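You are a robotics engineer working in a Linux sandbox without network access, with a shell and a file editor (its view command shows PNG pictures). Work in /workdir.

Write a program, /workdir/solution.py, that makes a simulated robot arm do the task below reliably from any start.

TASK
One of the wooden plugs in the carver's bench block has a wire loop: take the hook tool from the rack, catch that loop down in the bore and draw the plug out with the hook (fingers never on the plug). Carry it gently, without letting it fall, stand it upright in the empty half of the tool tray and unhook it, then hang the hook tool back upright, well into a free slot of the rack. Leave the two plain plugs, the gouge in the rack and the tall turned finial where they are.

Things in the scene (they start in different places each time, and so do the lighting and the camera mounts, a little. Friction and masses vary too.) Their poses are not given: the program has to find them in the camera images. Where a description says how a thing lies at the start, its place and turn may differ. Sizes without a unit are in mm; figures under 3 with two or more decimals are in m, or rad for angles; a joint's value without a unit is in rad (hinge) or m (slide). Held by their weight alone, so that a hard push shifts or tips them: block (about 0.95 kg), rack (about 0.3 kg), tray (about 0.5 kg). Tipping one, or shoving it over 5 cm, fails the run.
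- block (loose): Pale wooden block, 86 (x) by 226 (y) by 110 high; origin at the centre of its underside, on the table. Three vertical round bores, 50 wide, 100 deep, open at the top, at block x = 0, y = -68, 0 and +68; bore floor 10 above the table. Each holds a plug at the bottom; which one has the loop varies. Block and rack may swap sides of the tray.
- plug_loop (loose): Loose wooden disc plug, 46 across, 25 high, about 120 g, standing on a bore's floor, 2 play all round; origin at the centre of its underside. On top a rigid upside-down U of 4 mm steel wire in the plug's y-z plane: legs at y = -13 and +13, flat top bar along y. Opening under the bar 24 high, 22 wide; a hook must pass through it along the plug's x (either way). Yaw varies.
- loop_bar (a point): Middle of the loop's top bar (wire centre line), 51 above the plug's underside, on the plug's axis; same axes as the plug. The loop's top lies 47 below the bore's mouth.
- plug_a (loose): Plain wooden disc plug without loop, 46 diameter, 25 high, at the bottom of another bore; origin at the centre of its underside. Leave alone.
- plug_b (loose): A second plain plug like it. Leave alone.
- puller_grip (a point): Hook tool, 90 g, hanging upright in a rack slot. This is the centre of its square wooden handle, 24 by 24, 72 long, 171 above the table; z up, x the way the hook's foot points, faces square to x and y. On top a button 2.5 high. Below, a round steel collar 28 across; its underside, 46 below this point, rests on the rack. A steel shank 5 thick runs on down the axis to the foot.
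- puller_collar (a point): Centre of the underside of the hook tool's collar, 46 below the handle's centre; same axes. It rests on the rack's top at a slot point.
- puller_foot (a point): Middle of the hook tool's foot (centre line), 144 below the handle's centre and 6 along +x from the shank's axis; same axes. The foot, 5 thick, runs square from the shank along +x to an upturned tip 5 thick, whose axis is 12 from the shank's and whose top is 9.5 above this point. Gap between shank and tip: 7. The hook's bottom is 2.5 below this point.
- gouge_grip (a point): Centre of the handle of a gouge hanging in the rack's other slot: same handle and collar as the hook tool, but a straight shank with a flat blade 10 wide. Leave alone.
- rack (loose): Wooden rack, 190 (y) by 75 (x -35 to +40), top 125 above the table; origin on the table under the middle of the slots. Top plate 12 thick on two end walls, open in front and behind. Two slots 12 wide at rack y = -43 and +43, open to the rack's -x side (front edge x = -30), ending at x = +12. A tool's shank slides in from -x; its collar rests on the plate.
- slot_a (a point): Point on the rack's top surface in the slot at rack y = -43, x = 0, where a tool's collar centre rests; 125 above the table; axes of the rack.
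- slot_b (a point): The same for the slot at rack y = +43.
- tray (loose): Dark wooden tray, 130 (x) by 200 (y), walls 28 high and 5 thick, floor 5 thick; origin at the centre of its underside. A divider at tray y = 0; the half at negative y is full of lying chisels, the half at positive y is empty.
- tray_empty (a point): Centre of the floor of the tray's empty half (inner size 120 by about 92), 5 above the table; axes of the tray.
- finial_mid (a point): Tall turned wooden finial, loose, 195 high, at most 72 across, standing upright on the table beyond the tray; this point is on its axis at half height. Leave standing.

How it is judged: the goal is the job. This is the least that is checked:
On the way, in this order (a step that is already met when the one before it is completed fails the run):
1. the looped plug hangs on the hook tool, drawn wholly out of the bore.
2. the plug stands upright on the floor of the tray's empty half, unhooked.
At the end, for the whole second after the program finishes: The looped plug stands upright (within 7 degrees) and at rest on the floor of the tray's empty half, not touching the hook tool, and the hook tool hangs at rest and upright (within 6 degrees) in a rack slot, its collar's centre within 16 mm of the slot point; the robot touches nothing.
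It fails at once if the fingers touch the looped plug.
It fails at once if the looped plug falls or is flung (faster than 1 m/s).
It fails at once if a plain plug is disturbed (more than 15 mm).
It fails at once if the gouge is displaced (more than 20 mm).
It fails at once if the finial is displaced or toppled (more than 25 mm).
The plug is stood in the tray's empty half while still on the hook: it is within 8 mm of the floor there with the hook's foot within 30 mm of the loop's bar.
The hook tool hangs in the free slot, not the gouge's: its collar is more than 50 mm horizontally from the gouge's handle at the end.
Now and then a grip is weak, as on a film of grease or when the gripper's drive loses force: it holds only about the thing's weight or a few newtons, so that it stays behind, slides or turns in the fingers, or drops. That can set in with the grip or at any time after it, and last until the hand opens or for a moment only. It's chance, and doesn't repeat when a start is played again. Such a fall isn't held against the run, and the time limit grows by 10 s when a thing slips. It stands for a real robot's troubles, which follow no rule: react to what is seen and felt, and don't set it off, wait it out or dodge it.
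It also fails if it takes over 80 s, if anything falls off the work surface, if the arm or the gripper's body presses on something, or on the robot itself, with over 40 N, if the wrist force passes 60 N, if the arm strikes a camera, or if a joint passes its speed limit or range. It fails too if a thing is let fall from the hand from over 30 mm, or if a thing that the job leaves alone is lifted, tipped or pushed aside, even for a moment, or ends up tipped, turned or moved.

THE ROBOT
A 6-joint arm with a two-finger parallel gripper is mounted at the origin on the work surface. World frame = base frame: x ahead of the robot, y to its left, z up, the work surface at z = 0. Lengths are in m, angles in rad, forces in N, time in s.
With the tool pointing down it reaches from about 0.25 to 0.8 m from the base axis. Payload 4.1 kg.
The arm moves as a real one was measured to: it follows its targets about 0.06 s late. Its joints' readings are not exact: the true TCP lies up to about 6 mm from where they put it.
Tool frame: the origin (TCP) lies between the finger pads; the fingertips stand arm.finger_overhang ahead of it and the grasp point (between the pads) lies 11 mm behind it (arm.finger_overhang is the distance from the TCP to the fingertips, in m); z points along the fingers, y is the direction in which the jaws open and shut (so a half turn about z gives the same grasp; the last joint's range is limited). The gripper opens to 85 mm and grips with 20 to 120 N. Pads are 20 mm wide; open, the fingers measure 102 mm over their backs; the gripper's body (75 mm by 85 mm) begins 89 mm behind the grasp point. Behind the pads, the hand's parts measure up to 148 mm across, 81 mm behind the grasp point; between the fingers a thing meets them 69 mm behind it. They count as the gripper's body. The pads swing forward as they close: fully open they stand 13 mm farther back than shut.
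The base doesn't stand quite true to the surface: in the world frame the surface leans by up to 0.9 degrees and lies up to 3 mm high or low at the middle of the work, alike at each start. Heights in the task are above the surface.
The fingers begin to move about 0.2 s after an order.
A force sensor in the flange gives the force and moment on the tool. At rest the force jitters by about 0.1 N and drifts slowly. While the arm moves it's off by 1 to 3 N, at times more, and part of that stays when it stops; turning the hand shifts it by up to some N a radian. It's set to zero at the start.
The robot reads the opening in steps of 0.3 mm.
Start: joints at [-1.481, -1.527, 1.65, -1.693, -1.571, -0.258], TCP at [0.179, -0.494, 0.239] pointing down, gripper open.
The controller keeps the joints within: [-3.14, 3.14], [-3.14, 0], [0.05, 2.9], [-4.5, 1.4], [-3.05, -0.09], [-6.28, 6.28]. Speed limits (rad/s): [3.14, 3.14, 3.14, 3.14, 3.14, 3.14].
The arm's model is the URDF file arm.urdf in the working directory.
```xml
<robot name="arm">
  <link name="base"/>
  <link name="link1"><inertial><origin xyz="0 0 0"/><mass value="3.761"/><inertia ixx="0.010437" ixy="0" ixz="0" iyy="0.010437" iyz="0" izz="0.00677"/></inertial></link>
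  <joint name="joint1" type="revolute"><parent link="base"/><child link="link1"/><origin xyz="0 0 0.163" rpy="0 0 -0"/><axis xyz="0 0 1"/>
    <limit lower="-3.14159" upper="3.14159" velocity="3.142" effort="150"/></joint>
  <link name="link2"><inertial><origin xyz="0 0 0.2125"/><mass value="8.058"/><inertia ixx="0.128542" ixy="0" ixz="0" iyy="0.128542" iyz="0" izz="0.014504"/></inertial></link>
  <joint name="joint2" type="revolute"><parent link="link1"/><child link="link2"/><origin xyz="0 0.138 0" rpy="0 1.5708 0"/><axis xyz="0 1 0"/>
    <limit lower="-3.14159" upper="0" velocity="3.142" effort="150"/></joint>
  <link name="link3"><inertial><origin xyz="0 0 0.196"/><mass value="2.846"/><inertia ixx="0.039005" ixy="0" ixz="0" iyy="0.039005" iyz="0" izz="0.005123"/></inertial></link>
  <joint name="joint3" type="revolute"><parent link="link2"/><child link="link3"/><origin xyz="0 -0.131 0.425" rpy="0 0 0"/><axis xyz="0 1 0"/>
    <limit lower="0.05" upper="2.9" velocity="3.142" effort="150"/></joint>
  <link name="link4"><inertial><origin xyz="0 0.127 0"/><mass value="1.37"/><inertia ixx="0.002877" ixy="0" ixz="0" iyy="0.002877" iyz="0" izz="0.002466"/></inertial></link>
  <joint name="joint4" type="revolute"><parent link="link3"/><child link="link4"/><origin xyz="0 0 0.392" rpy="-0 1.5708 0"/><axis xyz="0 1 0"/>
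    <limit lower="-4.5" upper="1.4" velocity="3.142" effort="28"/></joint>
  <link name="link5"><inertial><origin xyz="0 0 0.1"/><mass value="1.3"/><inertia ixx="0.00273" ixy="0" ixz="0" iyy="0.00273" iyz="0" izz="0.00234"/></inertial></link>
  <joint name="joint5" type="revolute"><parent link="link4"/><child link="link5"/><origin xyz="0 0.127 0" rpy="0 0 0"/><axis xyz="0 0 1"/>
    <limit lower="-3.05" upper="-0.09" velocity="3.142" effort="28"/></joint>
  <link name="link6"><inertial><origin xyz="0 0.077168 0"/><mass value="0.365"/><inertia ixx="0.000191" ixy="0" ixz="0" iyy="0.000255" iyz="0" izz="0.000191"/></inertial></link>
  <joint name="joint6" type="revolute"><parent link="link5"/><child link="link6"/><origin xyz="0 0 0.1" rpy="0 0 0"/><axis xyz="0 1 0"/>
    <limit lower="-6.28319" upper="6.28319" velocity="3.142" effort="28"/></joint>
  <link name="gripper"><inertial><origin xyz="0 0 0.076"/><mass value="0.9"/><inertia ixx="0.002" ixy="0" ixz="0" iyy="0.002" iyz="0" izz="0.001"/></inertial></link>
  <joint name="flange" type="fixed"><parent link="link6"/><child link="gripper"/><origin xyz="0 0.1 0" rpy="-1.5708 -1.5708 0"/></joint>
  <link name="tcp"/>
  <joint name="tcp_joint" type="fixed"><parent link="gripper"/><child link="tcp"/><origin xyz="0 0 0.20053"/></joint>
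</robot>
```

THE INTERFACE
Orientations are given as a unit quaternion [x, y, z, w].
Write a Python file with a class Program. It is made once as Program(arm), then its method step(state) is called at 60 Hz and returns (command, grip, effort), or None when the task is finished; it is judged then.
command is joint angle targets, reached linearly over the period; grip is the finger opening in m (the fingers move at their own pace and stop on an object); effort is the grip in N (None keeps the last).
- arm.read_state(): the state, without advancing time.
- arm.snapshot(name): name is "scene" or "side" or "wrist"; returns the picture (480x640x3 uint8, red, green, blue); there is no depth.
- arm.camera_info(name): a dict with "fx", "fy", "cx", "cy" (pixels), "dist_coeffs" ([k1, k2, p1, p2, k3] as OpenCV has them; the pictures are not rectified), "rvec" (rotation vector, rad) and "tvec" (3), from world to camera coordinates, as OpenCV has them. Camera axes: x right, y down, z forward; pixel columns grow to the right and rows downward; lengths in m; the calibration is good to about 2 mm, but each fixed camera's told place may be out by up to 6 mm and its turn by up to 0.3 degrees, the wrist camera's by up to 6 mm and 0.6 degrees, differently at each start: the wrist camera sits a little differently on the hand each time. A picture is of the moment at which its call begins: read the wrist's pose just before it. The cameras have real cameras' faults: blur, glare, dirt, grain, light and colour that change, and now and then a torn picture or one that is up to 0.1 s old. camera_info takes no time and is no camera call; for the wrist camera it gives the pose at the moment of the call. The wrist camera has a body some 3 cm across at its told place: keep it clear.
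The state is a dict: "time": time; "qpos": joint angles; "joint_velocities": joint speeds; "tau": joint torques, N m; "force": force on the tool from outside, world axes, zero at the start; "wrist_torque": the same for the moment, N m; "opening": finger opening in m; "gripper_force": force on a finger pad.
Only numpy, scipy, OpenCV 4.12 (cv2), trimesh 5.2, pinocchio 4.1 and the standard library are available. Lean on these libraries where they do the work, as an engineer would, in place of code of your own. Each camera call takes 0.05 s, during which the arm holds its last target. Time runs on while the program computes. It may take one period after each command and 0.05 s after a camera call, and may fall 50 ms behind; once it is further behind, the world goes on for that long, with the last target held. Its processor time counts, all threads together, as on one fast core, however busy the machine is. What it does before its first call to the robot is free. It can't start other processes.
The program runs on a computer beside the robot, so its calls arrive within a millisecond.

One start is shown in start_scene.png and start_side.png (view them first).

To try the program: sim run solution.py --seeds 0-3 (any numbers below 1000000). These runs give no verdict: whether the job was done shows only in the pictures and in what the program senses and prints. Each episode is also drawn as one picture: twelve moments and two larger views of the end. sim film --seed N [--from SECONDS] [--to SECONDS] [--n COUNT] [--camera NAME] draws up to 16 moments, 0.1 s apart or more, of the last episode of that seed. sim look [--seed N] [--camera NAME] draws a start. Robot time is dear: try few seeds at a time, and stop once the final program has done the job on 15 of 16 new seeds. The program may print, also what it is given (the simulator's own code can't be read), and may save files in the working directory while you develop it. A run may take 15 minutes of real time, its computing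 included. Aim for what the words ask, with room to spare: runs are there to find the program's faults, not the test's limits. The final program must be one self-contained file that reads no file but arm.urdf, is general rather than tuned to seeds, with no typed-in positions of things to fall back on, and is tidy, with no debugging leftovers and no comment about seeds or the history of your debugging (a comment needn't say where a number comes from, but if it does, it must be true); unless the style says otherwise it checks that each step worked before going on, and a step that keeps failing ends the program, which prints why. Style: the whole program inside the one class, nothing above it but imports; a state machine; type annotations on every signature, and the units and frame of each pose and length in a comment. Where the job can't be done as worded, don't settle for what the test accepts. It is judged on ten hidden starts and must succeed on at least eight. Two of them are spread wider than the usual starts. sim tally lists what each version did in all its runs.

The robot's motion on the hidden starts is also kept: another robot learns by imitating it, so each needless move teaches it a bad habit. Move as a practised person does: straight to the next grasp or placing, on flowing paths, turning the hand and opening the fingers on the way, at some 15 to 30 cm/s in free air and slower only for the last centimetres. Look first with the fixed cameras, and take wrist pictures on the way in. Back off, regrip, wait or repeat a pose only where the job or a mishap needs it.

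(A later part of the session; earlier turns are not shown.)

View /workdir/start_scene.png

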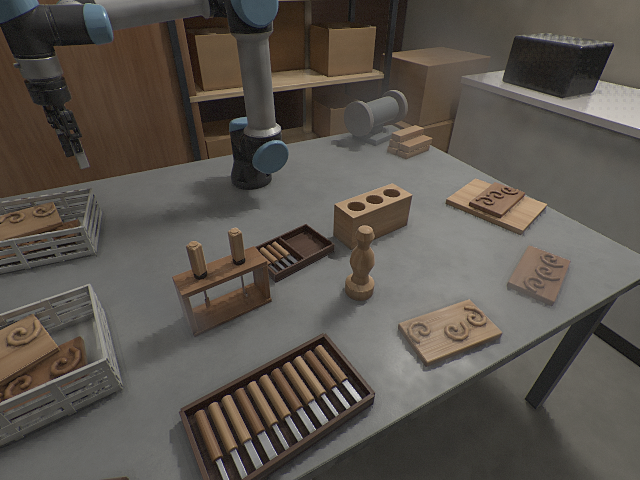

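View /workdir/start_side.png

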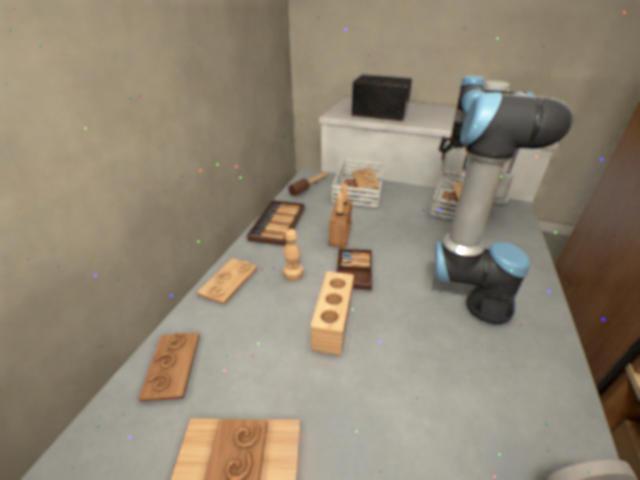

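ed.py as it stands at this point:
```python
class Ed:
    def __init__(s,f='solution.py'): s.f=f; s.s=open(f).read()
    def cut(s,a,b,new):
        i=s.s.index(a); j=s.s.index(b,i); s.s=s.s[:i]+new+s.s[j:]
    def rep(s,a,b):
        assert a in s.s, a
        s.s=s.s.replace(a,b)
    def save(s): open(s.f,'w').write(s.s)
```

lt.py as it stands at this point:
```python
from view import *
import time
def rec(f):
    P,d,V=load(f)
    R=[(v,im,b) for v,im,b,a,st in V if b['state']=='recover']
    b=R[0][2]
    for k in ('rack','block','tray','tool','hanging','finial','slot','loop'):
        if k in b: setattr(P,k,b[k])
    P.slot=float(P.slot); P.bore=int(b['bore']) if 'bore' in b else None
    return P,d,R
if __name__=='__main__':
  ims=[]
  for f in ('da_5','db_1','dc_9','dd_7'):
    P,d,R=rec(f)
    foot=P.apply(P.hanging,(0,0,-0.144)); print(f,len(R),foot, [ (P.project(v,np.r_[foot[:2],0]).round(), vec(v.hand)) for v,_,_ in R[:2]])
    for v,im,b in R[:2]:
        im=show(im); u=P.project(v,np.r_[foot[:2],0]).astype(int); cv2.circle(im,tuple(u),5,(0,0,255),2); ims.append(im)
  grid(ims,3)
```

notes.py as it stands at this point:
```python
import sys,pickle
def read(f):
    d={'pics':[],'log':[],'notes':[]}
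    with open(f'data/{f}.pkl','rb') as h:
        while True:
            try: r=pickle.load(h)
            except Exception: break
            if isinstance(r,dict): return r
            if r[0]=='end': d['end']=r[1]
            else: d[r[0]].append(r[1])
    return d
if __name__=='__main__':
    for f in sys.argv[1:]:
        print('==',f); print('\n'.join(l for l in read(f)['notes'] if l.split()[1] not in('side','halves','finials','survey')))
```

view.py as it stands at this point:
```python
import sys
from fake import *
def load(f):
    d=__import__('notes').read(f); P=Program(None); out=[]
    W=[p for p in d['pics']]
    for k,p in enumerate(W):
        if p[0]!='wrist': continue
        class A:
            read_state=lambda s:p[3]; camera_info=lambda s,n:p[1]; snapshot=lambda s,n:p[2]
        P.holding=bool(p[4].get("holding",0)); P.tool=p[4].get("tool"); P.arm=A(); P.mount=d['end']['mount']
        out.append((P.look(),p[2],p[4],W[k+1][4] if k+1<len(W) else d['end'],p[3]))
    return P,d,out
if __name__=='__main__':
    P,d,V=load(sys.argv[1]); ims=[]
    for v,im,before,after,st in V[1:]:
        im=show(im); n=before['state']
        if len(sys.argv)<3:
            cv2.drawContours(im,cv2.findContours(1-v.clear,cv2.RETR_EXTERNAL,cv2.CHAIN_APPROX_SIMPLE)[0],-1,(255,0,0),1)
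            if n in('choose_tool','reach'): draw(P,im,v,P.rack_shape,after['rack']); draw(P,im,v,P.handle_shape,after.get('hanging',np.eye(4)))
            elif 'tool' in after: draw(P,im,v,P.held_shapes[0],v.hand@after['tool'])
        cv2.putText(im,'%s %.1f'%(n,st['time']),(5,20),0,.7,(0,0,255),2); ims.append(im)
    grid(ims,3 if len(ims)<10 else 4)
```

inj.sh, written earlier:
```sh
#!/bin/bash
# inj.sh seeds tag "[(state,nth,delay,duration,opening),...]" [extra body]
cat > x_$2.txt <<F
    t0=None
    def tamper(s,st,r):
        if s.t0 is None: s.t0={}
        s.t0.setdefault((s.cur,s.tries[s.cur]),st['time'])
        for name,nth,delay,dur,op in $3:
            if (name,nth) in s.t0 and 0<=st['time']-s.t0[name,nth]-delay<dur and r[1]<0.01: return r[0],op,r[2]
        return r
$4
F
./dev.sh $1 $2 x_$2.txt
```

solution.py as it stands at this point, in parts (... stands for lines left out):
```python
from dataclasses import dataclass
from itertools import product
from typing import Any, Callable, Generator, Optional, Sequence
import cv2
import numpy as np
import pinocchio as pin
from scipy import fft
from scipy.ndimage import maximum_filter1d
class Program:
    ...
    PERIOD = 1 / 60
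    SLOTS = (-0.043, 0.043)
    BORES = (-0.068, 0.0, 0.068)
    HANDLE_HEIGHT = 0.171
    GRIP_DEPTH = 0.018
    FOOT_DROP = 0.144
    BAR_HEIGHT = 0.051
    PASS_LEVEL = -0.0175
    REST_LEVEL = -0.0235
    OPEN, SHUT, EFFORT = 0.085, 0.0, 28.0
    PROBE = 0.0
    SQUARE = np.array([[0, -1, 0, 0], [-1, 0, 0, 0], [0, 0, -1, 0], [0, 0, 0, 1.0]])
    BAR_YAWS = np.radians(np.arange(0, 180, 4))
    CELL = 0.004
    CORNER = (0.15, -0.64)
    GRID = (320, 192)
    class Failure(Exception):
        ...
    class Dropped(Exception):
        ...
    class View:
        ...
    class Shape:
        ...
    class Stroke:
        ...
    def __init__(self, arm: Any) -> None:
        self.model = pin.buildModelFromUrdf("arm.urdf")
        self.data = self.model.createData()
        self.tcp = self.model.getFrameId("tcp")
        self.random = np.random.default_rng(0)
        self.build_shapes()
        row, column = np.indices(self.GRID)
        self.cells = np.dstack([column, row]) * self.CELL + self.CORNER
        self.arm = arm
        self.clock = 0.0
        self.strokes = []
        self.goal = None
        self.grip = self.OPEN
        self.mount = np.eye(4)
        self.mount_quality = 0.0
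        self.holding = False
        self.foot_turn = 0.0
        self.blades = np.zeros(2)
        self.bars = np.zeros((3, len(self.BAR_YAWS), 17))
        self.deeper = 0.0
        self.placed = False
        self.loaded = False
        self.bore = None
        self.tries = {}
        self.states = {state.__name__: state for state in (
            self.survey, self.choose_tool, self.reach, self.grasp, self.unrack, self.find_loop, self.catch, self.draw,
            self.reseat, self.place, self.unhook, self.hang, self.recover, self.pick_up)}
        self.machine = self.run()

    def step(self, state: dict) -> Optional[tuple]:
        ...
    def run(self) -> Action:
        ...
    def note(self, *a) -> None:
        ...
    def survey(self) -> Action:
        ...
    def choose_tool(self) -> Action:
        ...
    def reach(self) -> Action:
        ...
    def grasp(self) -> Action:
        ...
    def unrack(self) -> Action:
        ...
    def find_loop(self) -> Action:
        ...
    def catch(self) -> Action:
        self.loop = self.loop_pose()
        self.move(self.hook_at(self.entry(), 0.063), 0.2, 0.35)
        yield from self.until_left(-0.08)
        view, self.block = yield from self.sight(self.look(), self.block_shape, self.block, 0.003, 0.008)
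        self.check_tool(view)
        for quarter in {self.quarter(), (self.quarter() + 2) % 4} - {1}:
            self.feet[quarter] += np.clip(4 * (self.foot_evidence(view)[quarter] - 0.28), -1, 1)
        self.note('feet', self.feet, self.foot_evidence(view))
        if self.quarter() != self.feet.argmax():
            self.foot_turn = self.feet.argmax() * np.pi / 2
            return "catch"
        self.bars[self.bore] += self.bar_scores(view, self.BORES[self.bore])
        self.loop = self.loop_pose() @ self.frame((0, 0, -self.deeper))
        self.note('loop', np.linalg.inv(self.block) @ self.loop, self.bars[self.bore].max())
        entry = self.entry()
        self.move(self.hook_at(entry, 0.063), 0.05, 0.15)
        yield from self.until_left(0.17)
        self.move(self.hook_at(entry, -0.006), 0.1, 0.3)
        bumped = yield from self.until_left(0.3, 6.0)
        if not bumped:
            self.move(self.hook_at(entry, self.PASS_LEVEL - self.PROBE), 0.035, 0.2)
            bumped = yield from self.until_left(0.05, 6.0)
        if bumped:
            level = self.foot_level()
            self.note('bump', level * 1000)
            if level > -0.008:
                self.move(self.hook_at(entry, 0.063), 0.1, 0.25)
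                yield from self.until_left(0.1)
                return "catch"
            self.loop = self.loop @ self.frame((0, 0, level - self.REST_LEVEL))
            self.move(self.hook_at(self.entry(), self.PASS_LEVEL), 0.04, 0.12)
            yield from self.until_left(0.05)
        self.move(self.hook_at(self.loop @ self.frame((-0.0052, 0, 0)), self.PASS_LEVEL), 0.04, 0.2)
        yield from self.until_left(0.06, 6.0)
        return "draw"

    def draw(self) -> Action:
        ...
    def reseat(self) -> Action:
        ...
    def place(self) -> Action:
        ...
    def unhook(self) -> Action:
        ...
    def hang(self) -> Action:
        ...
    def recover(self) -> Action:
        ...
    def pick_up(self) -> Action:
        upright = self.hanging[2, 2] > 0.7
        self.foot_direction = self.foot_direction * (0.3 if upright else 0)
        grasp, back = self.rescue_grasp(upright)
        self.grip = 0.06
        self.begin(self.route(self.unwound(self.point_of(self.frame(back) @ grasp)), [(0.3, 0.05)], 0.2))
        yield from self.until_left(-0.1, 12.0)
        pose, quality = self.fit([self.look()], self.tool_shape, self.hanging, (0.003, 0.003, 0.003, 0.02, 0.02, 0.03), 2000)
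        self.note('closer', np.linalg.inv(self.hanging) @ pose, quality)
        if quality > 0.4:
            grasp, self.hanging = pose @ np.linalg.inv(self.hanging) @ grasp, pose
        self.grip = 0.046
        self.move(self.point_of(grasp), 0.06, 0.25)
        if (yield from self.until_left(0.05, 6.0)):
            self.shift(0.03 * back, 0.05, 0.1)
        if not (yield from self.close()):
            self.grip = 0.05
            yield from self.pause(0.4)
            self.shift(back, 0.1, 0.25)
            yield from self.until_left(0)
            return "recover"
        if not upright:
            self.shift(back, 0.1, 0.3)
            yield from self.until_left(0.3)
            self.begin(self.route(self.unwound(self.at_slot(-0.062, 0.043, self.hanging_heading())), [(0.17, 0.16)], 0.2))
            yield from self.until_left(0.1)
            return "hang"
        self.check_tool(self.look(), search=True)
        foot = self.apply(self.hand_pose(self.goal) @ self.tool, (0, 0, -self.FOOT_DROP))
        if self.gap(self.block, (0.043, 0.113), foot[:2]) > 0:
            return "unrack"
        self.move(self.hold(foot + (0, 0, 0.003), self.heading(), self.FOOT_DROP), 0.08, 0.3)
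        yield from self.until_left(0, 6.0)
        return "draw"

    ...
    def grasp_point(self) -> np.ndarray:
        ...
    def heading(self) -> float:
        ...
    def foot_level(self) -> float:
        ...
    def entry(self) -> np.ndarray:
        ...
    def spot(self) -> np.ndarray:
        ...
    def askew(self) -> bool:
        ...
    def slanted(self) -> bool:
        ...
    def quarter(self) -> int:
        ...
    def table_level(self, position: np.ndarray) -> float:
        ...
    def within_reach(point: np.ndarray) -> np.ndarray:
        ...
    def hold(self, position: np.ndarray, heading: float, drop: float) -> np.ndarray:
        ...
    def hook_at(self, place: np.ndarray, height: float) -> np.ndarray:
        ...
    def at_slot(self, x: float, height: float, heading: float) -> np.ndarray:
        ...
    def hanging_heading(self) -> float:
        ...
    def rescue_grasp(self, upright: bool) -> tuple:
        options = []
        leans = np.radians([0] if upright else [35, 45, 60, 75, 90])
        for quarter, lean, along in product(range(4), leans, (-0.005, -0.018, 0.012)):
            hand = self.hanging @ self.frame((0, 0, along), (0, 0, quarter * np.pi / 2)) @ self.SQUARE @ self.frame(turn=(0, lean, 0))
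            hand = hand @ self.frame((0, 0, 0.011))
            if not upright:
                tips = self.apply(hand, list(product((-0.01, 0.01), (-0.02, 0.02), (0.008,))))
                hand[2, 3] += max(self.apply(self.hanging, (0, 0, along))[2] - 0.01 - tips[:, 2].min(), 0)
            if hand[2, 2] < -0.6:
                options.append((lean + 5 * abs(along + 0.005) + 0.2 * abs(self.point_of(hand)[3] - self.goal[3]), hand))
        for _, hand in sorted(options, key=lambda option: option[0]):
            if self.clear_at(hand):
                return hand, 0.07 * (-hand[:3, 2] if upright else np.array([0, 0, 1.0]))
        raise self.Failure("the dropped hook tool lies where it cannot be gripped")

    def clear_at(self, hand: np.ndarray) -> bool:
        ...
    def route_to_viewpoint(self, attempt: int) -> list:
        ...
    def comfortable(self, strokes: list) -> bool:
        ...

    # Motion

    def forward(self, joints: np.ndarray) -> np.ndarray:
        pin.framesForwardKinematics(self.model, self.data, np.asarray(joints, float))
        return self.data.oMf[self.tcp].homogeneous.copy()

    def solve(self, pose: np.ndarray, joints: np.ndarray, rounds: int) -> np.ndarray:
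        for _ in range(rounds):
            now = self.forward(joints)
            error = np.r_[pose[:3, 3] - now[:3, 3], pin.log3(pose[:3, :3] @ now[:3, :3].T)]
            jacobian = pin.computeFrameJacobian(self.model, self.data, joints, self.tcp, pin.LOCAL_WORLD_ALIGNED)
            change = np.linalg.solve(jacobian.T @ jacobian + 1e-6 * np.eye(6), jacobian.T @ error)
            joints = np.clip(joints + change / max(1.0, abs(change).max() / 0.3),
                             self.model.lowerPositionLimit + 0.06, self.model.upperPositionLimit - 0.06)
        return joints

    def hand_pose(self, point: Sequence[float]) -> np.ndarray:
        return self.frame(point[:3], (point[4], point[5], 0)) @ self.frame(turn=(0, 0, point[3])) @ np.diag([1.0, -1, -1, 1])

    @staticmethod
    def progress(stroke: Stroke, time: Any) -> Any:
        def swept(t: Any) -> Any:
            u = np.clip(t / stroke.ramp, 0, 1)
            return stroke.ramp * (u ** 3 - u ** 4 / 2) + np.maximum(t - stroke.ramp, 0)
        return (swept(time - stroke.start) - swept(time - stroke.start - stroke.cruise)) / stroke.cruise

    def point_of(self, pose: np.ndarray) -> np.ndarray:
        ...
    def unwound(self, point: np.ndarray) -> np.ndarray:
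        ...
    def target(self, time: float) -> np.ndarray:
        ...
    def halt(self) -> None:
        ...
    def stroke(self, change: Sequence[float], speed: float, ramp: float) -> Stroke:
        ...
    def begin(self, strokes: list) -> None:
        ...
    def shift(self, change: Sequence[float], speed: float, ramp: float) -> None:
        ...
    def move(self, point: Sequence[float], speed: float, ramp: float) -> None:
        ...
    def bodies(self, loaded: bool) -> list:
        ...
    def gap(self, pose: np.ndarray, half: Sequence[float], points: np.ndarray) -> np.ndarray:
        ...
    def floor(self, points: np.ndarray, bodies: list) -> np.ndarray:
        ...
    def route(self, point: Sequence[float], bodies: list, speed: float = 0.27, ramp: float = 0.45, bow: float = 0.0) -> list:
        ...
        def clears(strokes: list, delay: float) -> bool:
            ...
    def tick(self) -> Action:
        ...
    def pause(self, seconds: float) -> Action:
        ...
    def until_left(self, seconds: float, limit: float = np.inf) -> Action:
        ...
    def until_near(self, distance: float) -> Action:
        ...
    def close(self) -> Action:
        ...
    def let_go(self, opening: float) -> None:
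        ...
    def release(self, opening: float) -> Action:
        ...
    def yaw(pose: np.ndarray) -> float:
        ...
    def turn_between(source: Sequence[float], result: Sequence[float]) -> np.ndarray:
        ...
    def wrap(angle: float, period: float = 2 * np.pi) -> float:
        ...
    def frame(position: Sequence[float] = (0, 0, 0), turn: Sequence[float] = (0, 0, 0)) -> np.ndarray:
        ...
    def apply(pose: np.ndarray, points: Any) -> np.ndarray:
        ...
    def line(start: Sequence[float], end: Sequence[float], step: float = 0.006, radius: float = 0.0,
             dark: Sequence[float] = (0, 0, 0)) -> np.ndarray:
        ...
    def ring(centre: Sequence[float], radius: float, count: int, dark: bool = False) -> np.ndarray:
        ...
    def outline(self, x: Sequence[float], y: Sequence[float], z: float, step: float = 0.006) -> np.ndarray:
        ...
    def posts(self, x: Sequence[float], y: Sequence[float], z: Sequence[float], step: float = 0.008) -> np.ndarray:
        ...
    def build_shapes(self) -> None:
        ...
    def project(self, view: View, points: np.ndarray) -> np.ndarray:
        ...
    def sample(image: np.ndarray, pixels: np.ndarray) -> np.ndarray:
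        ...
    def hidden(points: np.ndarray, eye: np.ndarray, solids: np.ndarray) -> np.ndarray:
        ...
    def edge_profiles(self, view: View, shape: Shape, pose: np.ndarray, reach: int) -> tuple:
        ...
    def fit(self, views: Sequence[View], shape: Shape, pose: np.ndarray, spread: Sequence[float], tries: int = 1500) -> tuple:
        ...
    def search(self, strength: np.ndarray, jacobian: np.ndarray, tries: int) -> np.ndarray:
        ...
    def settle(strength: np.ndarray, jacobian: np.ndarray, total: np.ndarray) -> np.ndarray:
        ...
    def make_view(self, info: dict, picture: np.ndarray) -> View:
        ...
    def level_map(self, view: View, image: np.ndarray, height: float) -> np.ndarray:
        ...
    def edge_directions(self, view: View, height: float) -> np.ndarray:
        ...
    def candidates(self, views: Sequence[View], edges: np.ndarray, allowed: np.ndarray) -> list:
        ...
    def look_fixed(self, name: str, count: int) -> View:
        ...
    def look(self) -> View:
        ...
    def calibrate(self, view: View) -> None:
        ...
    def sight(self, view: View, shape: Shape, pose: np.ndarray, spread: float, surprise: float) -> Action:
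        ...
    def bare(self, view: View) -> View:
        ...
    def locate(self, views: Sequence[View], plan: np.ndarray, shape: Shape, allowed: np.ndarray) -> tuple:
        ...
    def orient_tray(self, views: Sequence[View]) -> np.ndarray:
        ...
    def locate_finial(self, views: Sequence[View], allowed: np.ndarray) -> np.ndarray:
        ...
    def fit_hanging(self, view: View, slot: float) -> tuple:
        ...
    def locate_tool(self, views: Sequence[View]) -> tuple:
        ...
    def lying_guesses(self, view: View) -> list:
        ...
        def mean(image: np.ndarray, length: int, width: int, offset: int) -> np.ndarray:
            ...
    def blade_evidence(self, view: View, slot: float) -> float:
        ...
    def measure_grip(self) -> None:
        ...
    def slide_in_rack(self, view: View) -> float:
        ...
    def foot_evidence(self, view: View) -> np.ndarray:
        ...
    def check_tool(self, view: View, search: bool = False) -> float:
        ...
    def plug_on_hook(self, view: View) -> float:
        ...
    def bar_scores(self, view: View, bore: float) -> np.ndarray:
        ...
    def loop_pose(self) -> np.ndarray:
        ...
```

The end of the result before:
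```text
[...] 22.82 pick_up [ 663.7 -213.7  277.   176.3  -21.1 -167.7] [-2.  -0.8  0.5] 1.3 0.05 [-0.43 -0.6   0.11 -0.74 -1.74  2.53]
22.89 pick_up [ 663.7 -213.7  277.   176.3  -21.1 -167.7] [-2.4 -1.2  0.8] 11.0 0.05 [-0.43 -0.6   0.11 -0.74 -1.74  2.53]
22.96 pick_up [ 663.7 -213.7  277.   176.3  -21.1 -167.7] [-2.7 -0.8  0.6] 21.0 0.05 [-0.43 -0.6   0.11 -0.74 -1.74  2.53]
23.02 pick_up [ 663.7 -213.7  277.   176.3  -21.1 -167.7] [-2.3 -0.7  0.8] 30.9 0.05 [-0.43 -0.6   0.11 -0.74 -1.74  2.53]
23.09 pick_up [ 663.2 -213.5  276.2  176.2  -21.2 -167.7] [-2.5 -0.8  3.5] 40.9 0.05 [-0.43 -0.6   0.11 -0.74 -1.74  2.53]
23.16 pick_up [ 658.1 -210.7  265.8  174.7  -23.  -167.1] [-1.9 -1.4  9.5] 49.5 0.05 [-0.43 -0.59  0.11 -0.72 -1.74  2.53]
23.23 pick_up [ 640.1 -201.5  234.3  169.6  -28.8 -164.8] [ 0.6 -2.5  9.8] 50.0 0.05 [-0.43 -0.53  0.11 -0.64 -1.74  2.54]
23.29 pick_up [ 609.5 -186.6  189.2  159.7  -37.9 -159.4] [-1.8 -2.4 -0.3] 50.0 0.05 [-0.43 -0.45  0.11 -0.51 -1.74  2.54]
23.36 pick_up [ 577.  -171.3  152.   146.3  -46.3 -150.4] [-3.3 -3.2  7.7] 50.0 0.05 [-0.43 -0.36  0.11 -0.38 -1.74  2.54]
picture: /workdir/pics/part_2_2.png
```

```bash
cd /workdir && cat > e1.py <<'E'
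from ed import Ed
e=Ed()
e.cut("    def solve(self","    def hand_pose(",'''    def solve(self, pose: np.ndarray, joints: np.ndarray, rounds: int) -> np.ndarray:
        for _ in range(rounds):
            now = self.forward(joints)
            error = np.r_[pose[:3, 3] - now[:3, 3], pin.log3(pose[:3, :3] @ now[:3, :3].T)]
            jacobian = pin.computeFrameJacobian(self.model, self.data, joints, self.tcp, pin.LOCAL_WORLD_ALIGNED)
            change = np.linalg.lstsq(jacobian, error, rcond=1e-3)[0]
            change /= max(1.0, abs(change).max() / 0.3)
            allowed = np.clip(change, *(self.joint_range - joints))
            free = allowed == change
            if not free.all():
                allowed[free] = np.linalg.lstsq(jacobian[:, free], error - jacobian @ (allowed * ~free), rcond=1e-3)[0].clip(-0.3, 0.3)
            joints = np.clip(joints + allowed, *self.joint_range)
        return joints

''')
e.rep('''        self.random = np''','''        self.joint_range = np.array([self.model.lowerPositionLimit + 0.2, self.model.upperPositionLimit - 0.2])
        self.random = np''')
e.rep('''        self.begin(self.route(self.unwound(self.point_of(self.frame(back) @ grasp)), [(0.3, 0.05)], 0.2))
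        yield from self.until_left(-0.1, 12.0)
''','''        self.begin(self.route(self.unwound(self.point_of(self.frame(back) @ grasp)), [(0.055, 0.0) if upright else (0.3, 0.05)], 0.2))
        if (yield from self.until_left(-0.1, 15.0)):
            return "recover"
''')
e.rep('''            if self.clear_at(hand):
                return hand, 0.07 * (-hand[:3, 2] if upright else np.array([0, 0, 1.0]))''','''            back = 0.06 * (-hand[:3, 2] if upright else np.array([0, 0, 1.0]))
            if self.clear_at(hand) and self.clear_at(self.frame(back) @ hand):
                return hand, back''')
e.rep('''        yield from self.until_left(0.06, 6.0)
        return "draw"''','''        yield from self.until_left(0.06, 6.0)
        return "reseat" if self.tool[2, 3] + self.GRIP_DEPTH > 0.007 else "draw"''')
e.save()
E
python3 e1.py
cat > ik.py <<'E'
from lt import *
P,d,R=rec('de_2'); st=d['log'][1190][0]; P.joints=np.array(st['qpos']); P.goal=np.zeros(6); P.goal=P.point_of(P.forward(P.joints)); P.first_yaw=-1.2
P.hanging=d['end']['hanging']; print(vec(P.hanging),P.goal)
# unreachable sweep
q=P.joints; t=time.process_time()
for x in np.r_[np.linspace(0.6,0.95,100),np.linspace(0.95,0.6,100)]:
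    q=P.solve(P.hand_pose([x,-0.2,0.32,-3,0,0.4]),q,2)
    if round(x*99/0.35)%12==0: print(round(x,3),vec(P.forward(q)),q.round(2))
print((time.process_time()-t)/200)
try:
    g,b=P.rescue_grasp(True); print(vec(g),P.solve(g,P.joints,40),P.solve(P.frame(b)@g,P.joints,40))
except Exception as x: print(x)
E
python3 ik.py
```

```text
[ 680.7 -199.   166.   -24.    -0.3  -77.7] [ 0.6637 -0.2137  0.2768 -2.9389 -0.0142  0.3726]
0.635 [ 627.6 -198.1  314.5  176.7  -22.6 -171.2] [-0.43 -0.73  0.25 -0.73 -1.74  2.6 ]
0.678 [ 643.5 -192.   297.2  176.9  -22.1 -171.2] [-0.42 -0.7   0.25 -0.76 -1.73  2.61]
0.72 [ 658.2 -186.3  280.8  177.1  -21.7 -171.3] [-0.4  -0.68  0.25 -0.79 -1.72  2.62]
0.763 [ 671.7 -180.8  265.4  177.3  -21.2 -171.3] [-0.39 -0.66  0.25 -0.82 -1.72  2.63]
0.805 [ 684.3 -175.6  250.9  177.6  -20.7 -171.3] [-0.38 -0.64  0.25 -0.85 -1.71  2.64]
0.847 [ 696.1 -170.6  237.3  177.8  -20.2 -171.3] [-0.37 -0.62  0.25 -0.87 -1.71  2.65]
0.89 [ 707.1 -166.   224.4  178.   -19.6 -171.4] [-0.36 -0.6   0.25 -0.9  -1.7   2.66]
0.932 [ 717.5 -161.5  212.3  178.2  -19.1 -171.4] [-0.35 -0.59  0.25 -0.93 -1.7   2.67]
0.932 [ 717.6 -161.5  212.1  178.2  -19.1 -171.4] [-0.35 -0.58  0.25 -0.93 -1.7   2.67]
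0.89 [ 707.2 -165.9  224.3  178.   -19.6 -171.4] [-0.36 -0.6   0.25 -0.9  -1.7   2.66]
0.847 [ 696.1 -170.6  237.2  177.8  -20.2 -171.3] [-0.37 -0.62  0.25 -0.87 -1.71  2.65]
0.805 [ 684.4 -175.5  250.8  177.6  -20.7 -171.3] [-0.38 -0.64  0.25 -0.85 -1.71  2.64]
0.763 [ 671.8 -180.8  265.4  177.3  -21.2 -171.3] [-0.39 -0.66  0.25 -0.82 -1.72  2.63]
0.72 [ 658.2 -186.2  280.8  177.1  -21.7 -171.3] [-0.4  -0.68  0.25 -0.79 -1.72  2.62]
0.678 [ 643.5 -192.   297.1  176.9  -22.1 -171.2] [-0.42 -0.7   0.25 -0.76 -1.73  2.61]
0.635 [ 627.6 -198.1  314.5  176.7  -22.6 -171.2] [-0.43 -0.73  0.25 -0.73 -1.74  2.6 ]
0.0003090149200000003
[ 669.2 -201.6  139.5 -179.7  -24.  -167.9] [-0.3844 -0.7522  0.7652 -1.2335 -1.8057  2.5861] [-0.3673 -0.6304  0.399  -0.9853 -1.7999  2.6025]
```

```bash
cd /workdir && ./inj.sh 2 de "[('find_loop',1,0.8,0.04,0.026),('draw',1,0.0,0.6,0.025),('draw',2,0.0,1.3,0.026)]"; python3 notes.py de_2 | cut -c1-200 | tail -n +14; python3 view.py de_2
```

```text
seed 2: ran (70.13 s, 5.15 s of it while the program computed)
  peaks (forces smoothed over 0.04 s; joint_speed as a share of its limit): {'wrist_N': 2.14, 'joint_speed': 0.63}
  printed:
    Stopped in state 'recover': this step keeps failing
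seed 2 drawn, picture: /workdir/pics/film_37_2.png
1 run
6.69 unrack
6.69 grip [-0.1, 0.0, -18.0, 179.7, 0.0, -90.0] 0.27
7.14 slide -0.83 (0.31 0.31 0.22)
7.69 find_loop
10.84 sight [612.3, -281.3, -1.9, 0.0, -0.0, -17.5] 0.65
10.84 tool [-0.0, 0.0, -10.1, -179.9, -0.1, -90.0] [-0.22, 0.26, 133.94] 0.65
10.84 bars [-0.01, 0.01, 0.22]
10.84 catch
12.31 sight [611.8, -279.3, -2.3, -0.0, -0.2, -17.7] 0.63
12.31 wide [-0.6, 0.0, -5.6, -177.8, -0.3, -90.0] 0.45
12.31 tool [-0.1, 0.0, -10.2, 180.0, -0.0, -90.0] [-0.01, 0.02, 133.84] 0.43
12.31 feet [5.38, 0.85, -4.8, -0.85] [0.52, 0.0, 0.05, 0.09]
12.31 loop [0.1, 67.7, 61.0, 0.0, 0.0, -63.7] 0.62
14.18 reseat
15.06 grip 23.40 31.24
15.06 wide [-6.9, 0.0, -11.2, 177.3, -0.3, -90.0] 0.53
15.06 tool [-6.9, 0.0, -11.2, 177.3, -0.3, -90.0] [-0.21, 0.77, 132.64] 0.53
15.72 draw
16.52 wide [-16.8, 0.2, 25.7, -165.4, -0.3, -90.1] 0.54
16.52 tool [-16.8, 0.2, 25.7, -165.4, -0.3, -90.1] [-53.1, 0.96, 165.1] 0.54
16.52 reseat
16.66 recover
19.48 peaks 16.48
19.48 peaks 16.11
19.48 guesses (0.52 0.47 0.41 0.54 0.52 0.42 0.48 0.41 0.43 0.50 0.55 0.61 0.54 0.60 0.59 0.52 0.50 0.61 0.15 0.18 0.19 0.13 0.18 0.18 0.13 0.21 0.14 0.11 0.19 0.15 0.21 0.19 0.16 0.25 0.18 0.20 0.23 
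19.48 found [839.4, -264.7, 38.3, -154.9, 83.5, 30.2] [-0.99, -0.09, -0.1] 0.60
19.48 pick_up
23.16 closer [10.2, -10.6, 2.6, -0.8, 0.8, -2.8] 0.38
25.04 grip 0.00 0.00
26.31 recover
29.96 peaks 14.75
29.96 peaks 17.50
29.96 guesses (0.57 0.49 0.39 0.54 0.57 0.43 0.43 0.45 0.41 0.48 0.57 0.55 0.50 0.51 0.60 0.56 0.56 0.65 0.17 0.18 0.17 0.19 0.18 0.16 0.18 0.17 0.17 0.18 0.19 0.19 0.12 0.24 0.15 0.20 0.18 0.19 0.15 
29.96 found [831.1, -252.8, 52.8, -125.2, 86.4, 61.4] [-0.99, -0.11, -0.04] 0.63
29.96 pick_up
33.72 closer [1.4, 0.8, 4.5, -0.8, 0.1, -1.0] 0.31
35.60 grip 0.00 0.00
36.87 recover
40.42 peaks 14.01
40.42 peaks 17.96
40.42 guesses (0.57 0.48 0.40 0.57 0.51 0.42 0.45 0.44 0.44 0.53 0.57 0.57 0.52 0.48 0.64 0.59 0.62 0.62 0.19 0.18 0.22 0.32 0.19 0.24 0.20 0.32 0.24 0.18 0.18 0.17 0.22 0.15 0.13 0.16 0.10 0.09 0.16 
40.42 found [838.0, -264.2, 41.0, -146.8, 85.0, 38.2] [-0.99, -0.09, -0.07] 0.63
40.42 pick_up
44.27 closer [11.7, -9.9, 2.4, -0.8, 1.0, -2.5] 0.40
46.34 grip 0.00 0.00
47.61 recover
51.26 peaks 16.97
51.26 peaks 16.70
51.26 guesses (0.54 0.49 0.38 0.55 0.56 0.43 0.43 0.44 0.44 0.48 0.55 0.60 0.50 0.52 0.61 0.55 0.54 0.63 0.19 0.17 0.19 0.32 0.22 0.22 0.15 0.26 0.23 0.12 0.14 0.17 0.15 0.17 0.17 0.12 0.11 0.08 0.14 
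51.26 found [831.1, -252.8, 52.6, -115.2, 86.7, 71.4] [-0.99, -0.11, -0.02] 0.64
51.26 pick_up
55.12 closer [0.7, 1.0, 4.7, -0.8, 0.5, -1.4] 0.36
57.00 grip 0.00 0.00
58.27 recover
61.82 peaks 15.97
61.82 peaks 17.00
61.82 guesses (0.56 0.48 0.39 0.56 0.55 0.48 0.43 0.47 0.43 0.52 0.57 0.62 0.50 0.59 0.63 0.55 0.55 0.60 0.20 0.18 0.22 0.30 0.22 0.22 0.18 0.23 0.21 0.27 0.22 0.12 0.10 0.14 0.15 0.17 0.12 0.09 0.16 
61.82 found [838.0, -264.3, 40.9, -144.2, 85.3, 40.8] [-0.99, -0.08, -0.07] 0.63
61.82 pick_up
65.68 closer [9.7, -9.9, 2.9, -1.1, 1.2, -2.5] 0.39
67.57 grip 0.00 0.00
68.83 recover
68.83 END
```

```bash
cd /workdir && python3 - <<'E'
from view import *
P,d,V=load('de_2'); ims=[]
for v,im,b,a,st in V[6:12]:
    im=show(im); draw(P,im,v,P.held_shapes[0],v.hand@a['tool']); cv2.putText(im,'%s %.1f'%(b['state'],st['time']),(5,20),0,.7,(0,0,255),2); ims.append(im)
grid(ims,3)
for st,q,g,cur in d['log'][::3]:
    if 14.0<st['time']<16.8: print('%.2f'%st['time'],cur,vec(P.forward(st['qpos'])),np.round(st['force'],1),'%.1f'%(st['opening']*1e3),g,round(st['gripper_force'],1))
E
sim film --seed 2 --from 14.2 --to 18 --n 16 --camera wrist
```

View /workdir/pics/z.png

```text
14.04 catch [ 630.8 -204.4  174.9  180.    -0.  -171.4] [-3.1 -0.2 -1.1] 23.1 0.0 32.8
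14.09 catch [ 631.1 -206.4  174.9  180.    -0.  -171.4] [-2.3 -0.9 -0.7] 23.1 0.0 32.8
14.14 catch [ 631.3 -208.1  174.9  180.    -0.  -171.4] [-2.4 -0.5 -0.2] 23.1 0.0 32.8
14.19 reseat [ 631.5 -209.2  174.9  180.    -0.  -171.5] [-2.8 -0.9 -0.5] 23.1 0.0 32.8
14.24 reseat [ 631.6 -209.7  174.9  180.    -0.  -171.5] [-2.7 -0.5 -1. ] 23.1 0.0 32.8
14.29 reseat [ 631.6 -209.7  174.6  180.    -0.  -171.4] [-2.9 -0.4 -1. ] 23.1 0.0 32.8
14.34 reseat [ 631.6 -209.7  173.7 -180.     0.  -171.4] [-2.7 -0.  -1.1] 23.1 0.0 32.8
14.39 reseat [ 631.6 -209.7  172.4 -180.     0.  -171.4] [-2.7 -0.9 -0.4] 23.1 0.0 32.8
14.44 reseat [ 631.6 -209.7  171.   180.    -0.  -171.4] [-2.9 -0.8 -0.6] 23.1 0.0 32.8
14.49 reseat [ 631.5 -209.6  170.1  180.    -0.  -171.4] [-2.5 -0.9 -0.9] 23.1 0.04 32.8
14.54 reseat [ 631.5 -209.6  169.8  180.    -0.  -171.4] [-3.2 -0.8 -0.9] 23.1 0.04 32.8
14.59 reseat [ 631.6 -209.6  169.9  180.    -0.  -171.4] [-2.7 -0.6 -0.6] 23.1 0.04 32.8
14.64 reseat [ 631.6 -209.7  169.9  180.    -0.  -171.4] [-2.7 -0.4 -0.6] 23.1 0.0 32.8
14.69 reseat [ 631.7 -209.7  169.3 -180.     0.  -171.4] [-2.6 -0.8  0.9] 23.1 0.0 32.8
14.74 reseat [ 631.8 -209.8  166.4 -180.     0.  -171.4] [-2.9 -0.7  1.3] 29.3 0.0 0.0
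14.79 reseat [ 631.6 -209.7  163.   180.    -0.  -171.4] [-3.8 -1.3 -1.1] 36.6 0.0 0.0
14.84 reseat [ 631.5 -209.6  161.9  180.    -0.  -171.4] [-3.3 -1.4 -0.4] 39.8 0.0 0.0
14.89 reseat [ 631.6 -209.6  162.   180.    -0.  -171.4] [-3.4 -1.5  0.2] 34.2 0.0 0.0
14.94 reseat [ 631.6 -209.7  162.1  180.    -0.  -171.4] [-3.  -1.2  0.1] 26.6 0.0 0.0
14.99 reseat [ 631.7 -209.7  162.2 -180.     0.  -171.4] [-3.1 -1.   0.9] 23.4 0.0 31.3
15.04 reseat [ 631.7 -209.7  162.2 -180.     0.  -171.4] [-3.2 -0.9  0.9] 23.4 0.0 31.2
15.21 reseat [ 631.7 -209.7  162.3 -180.     0.  -171.4] [-3.  -0.8  0.7] 23.4 0.0 31.2
15.26 reseat [ 631.6 -209.7  162.3 -180.     0.  -171.4] [-3.  -0.7 -0.1] 23.4 0.0 31.2
15.31 reseat [ 631.3 -209.7  162.6 -180.     0.1 -171.4] [-2.5 -0.5 -1. ] 23.4 0.0 31.1
15.36 reseat [ 630.8 -209.7  163.4 -180.     0.3 -171.4] [-2.9 -0.2 -0.7] 23.4 0.0 31.1
15.41 reseat [ 630.1 -209.9  164.7 -179.9    0.6 -171.4] [-2.2 -0.9 -0.4] 23.4 0.0 31.1
15.46 reseat [ 629.4 -210.   166.1 -179.9    0.9 -171.4] [-3.2 -0.7 -0.6] 23.4 0.0 31.1
15.51 reseat [ 628.6 -210.1  167.4 -179.9    1.2 -171.4] [-3.4 -0.  -0.8] 23.4 0.0 31.1
15.56 reseat [ 627.9 -210.2  168.7 -179.8    1.5 -171.4] [-3.5 -0.9 -1. ] 23.4 0.0 31.1
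15.61 reseat [ 627.2 -210.3  170.1 -179.8    1.9 -171.4] [-2.9 -0.7 -1.1] 23.4 0.0 31.1
15.66 reseat [ 626.4 -210.5  171.4 -179.8    2.2 -171.4] [-2.7 -0.7 -1.4] 23.4 0.0 31.1
15.71 reseat [ 625.8 -210.6  172.6 -179.7    2.4 -171.4] [-2.9 -1.3 -1. ] 23.4 0.0 31.1
15.76 draw [ 625.4 -210.7  173.5 -179.7    2.6 -171.4] [-3.4 -0.5 -0.9] 23.4 0.025 31.1
15.81 draw [ 625.2 -210.7  173.8 -179.7    2.7 -171.4] [-3.  -0.5 -1.9] 23.4 0.025 31.1
15.86 draw [ 625.1 -210.6  174.2 -179.7    2.7 -171.4] [-3.2 -0.5 -1.6] 23.4 0.025 31.1
15.91 draw [ 625.1 -210.6  175.4 -179.7    2.7 -171.4] [-2.8 -0.1 -1.6] 23.4 0.025 31.1
15.96 draw [ 625.1 -210.6  177.5 -179.7    2.7 -171.4] [-2.4 -0.7  0. ] 24.7 0.025 0.0
16.01 draw [ 625.2 -210.6  180.1 -179.7    2.7 -171.4] [-3.2 -1.8  0. ] 25.0 0.025 0.0
16.06 draw [ 625.2 -210.7  182.6 -179.7    2.7 -171.4] [-3.1 -0.7 -0.2] 25.0 0.025 0.0
16.11 draw [ 625.2 -210.7  185.2 -179.7    2.7 -171.4] [-3.8 -0.8 -0.4] 25.0 0.025 0.0
16.16 draw [ 625.2 -210.6  187.7 -179.7    2.7 -171.4] [-3.1 -1.  -0.7] 25.0 0.025 0.0
16.21 draw [ 625.2 -210.6  190.2 -179.7    2.7 -171.4] [-2.4 -1.1 -0.7] 25.0 0.025 0.0
16.26 draw [ 625.2 -210.6  192.7 -179.7    2.7 -171.4] [-3.  -1.  -1.2] 25.0 0.025 0.0
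16.31 draw [ 625.2 -210.6  195.2 -179.7    2.7 -171.4] [-2.9 -0.4  0.1] 25.0 0.025 0.0
16.36 draw [ 625.2 -210.6  197.7 -179.7    2.7 -171.4] [-2.7 -0.8 -0.4] 25.0 0.0 0.0
16.41 draw [ 625.2 -210.6  200.2 -179.7    2.7 -171.4] [-2.8 -1.  -0.7] 25.0 0.0 0.0
16.46 draw [ 625.2 -210.6  202.6 -179.7    2.7 -171.4] [-3.1 -0.8 -0.5] 25.0 0.0 0.0
16.51 draw [ 625.2 -210.7  204.5 -179.7    2.7 -171.4] [-2.7 -1.3  0. ] 25.0 0.0 0.0
16.68 recover [ 625.2 -210.6  205.7 -179.7    2.7 -171.4] [-3.4 -0.9 -0.4] 6.7 0.085 0.0
16.73 recover [ 625.2 -210.6  205.7 -179.7    2.7 -171.4] [-3.2 -1.  -0.7] 0.5 0.085 0.0
16.77 recover [ 625.1 -210.6  206.3 -179.7    2.7 -171.4] [-3.4 -1.1 -1.4] 0.0 0.085 0.0
picture: /workdir/pics/part_3_2.png
```

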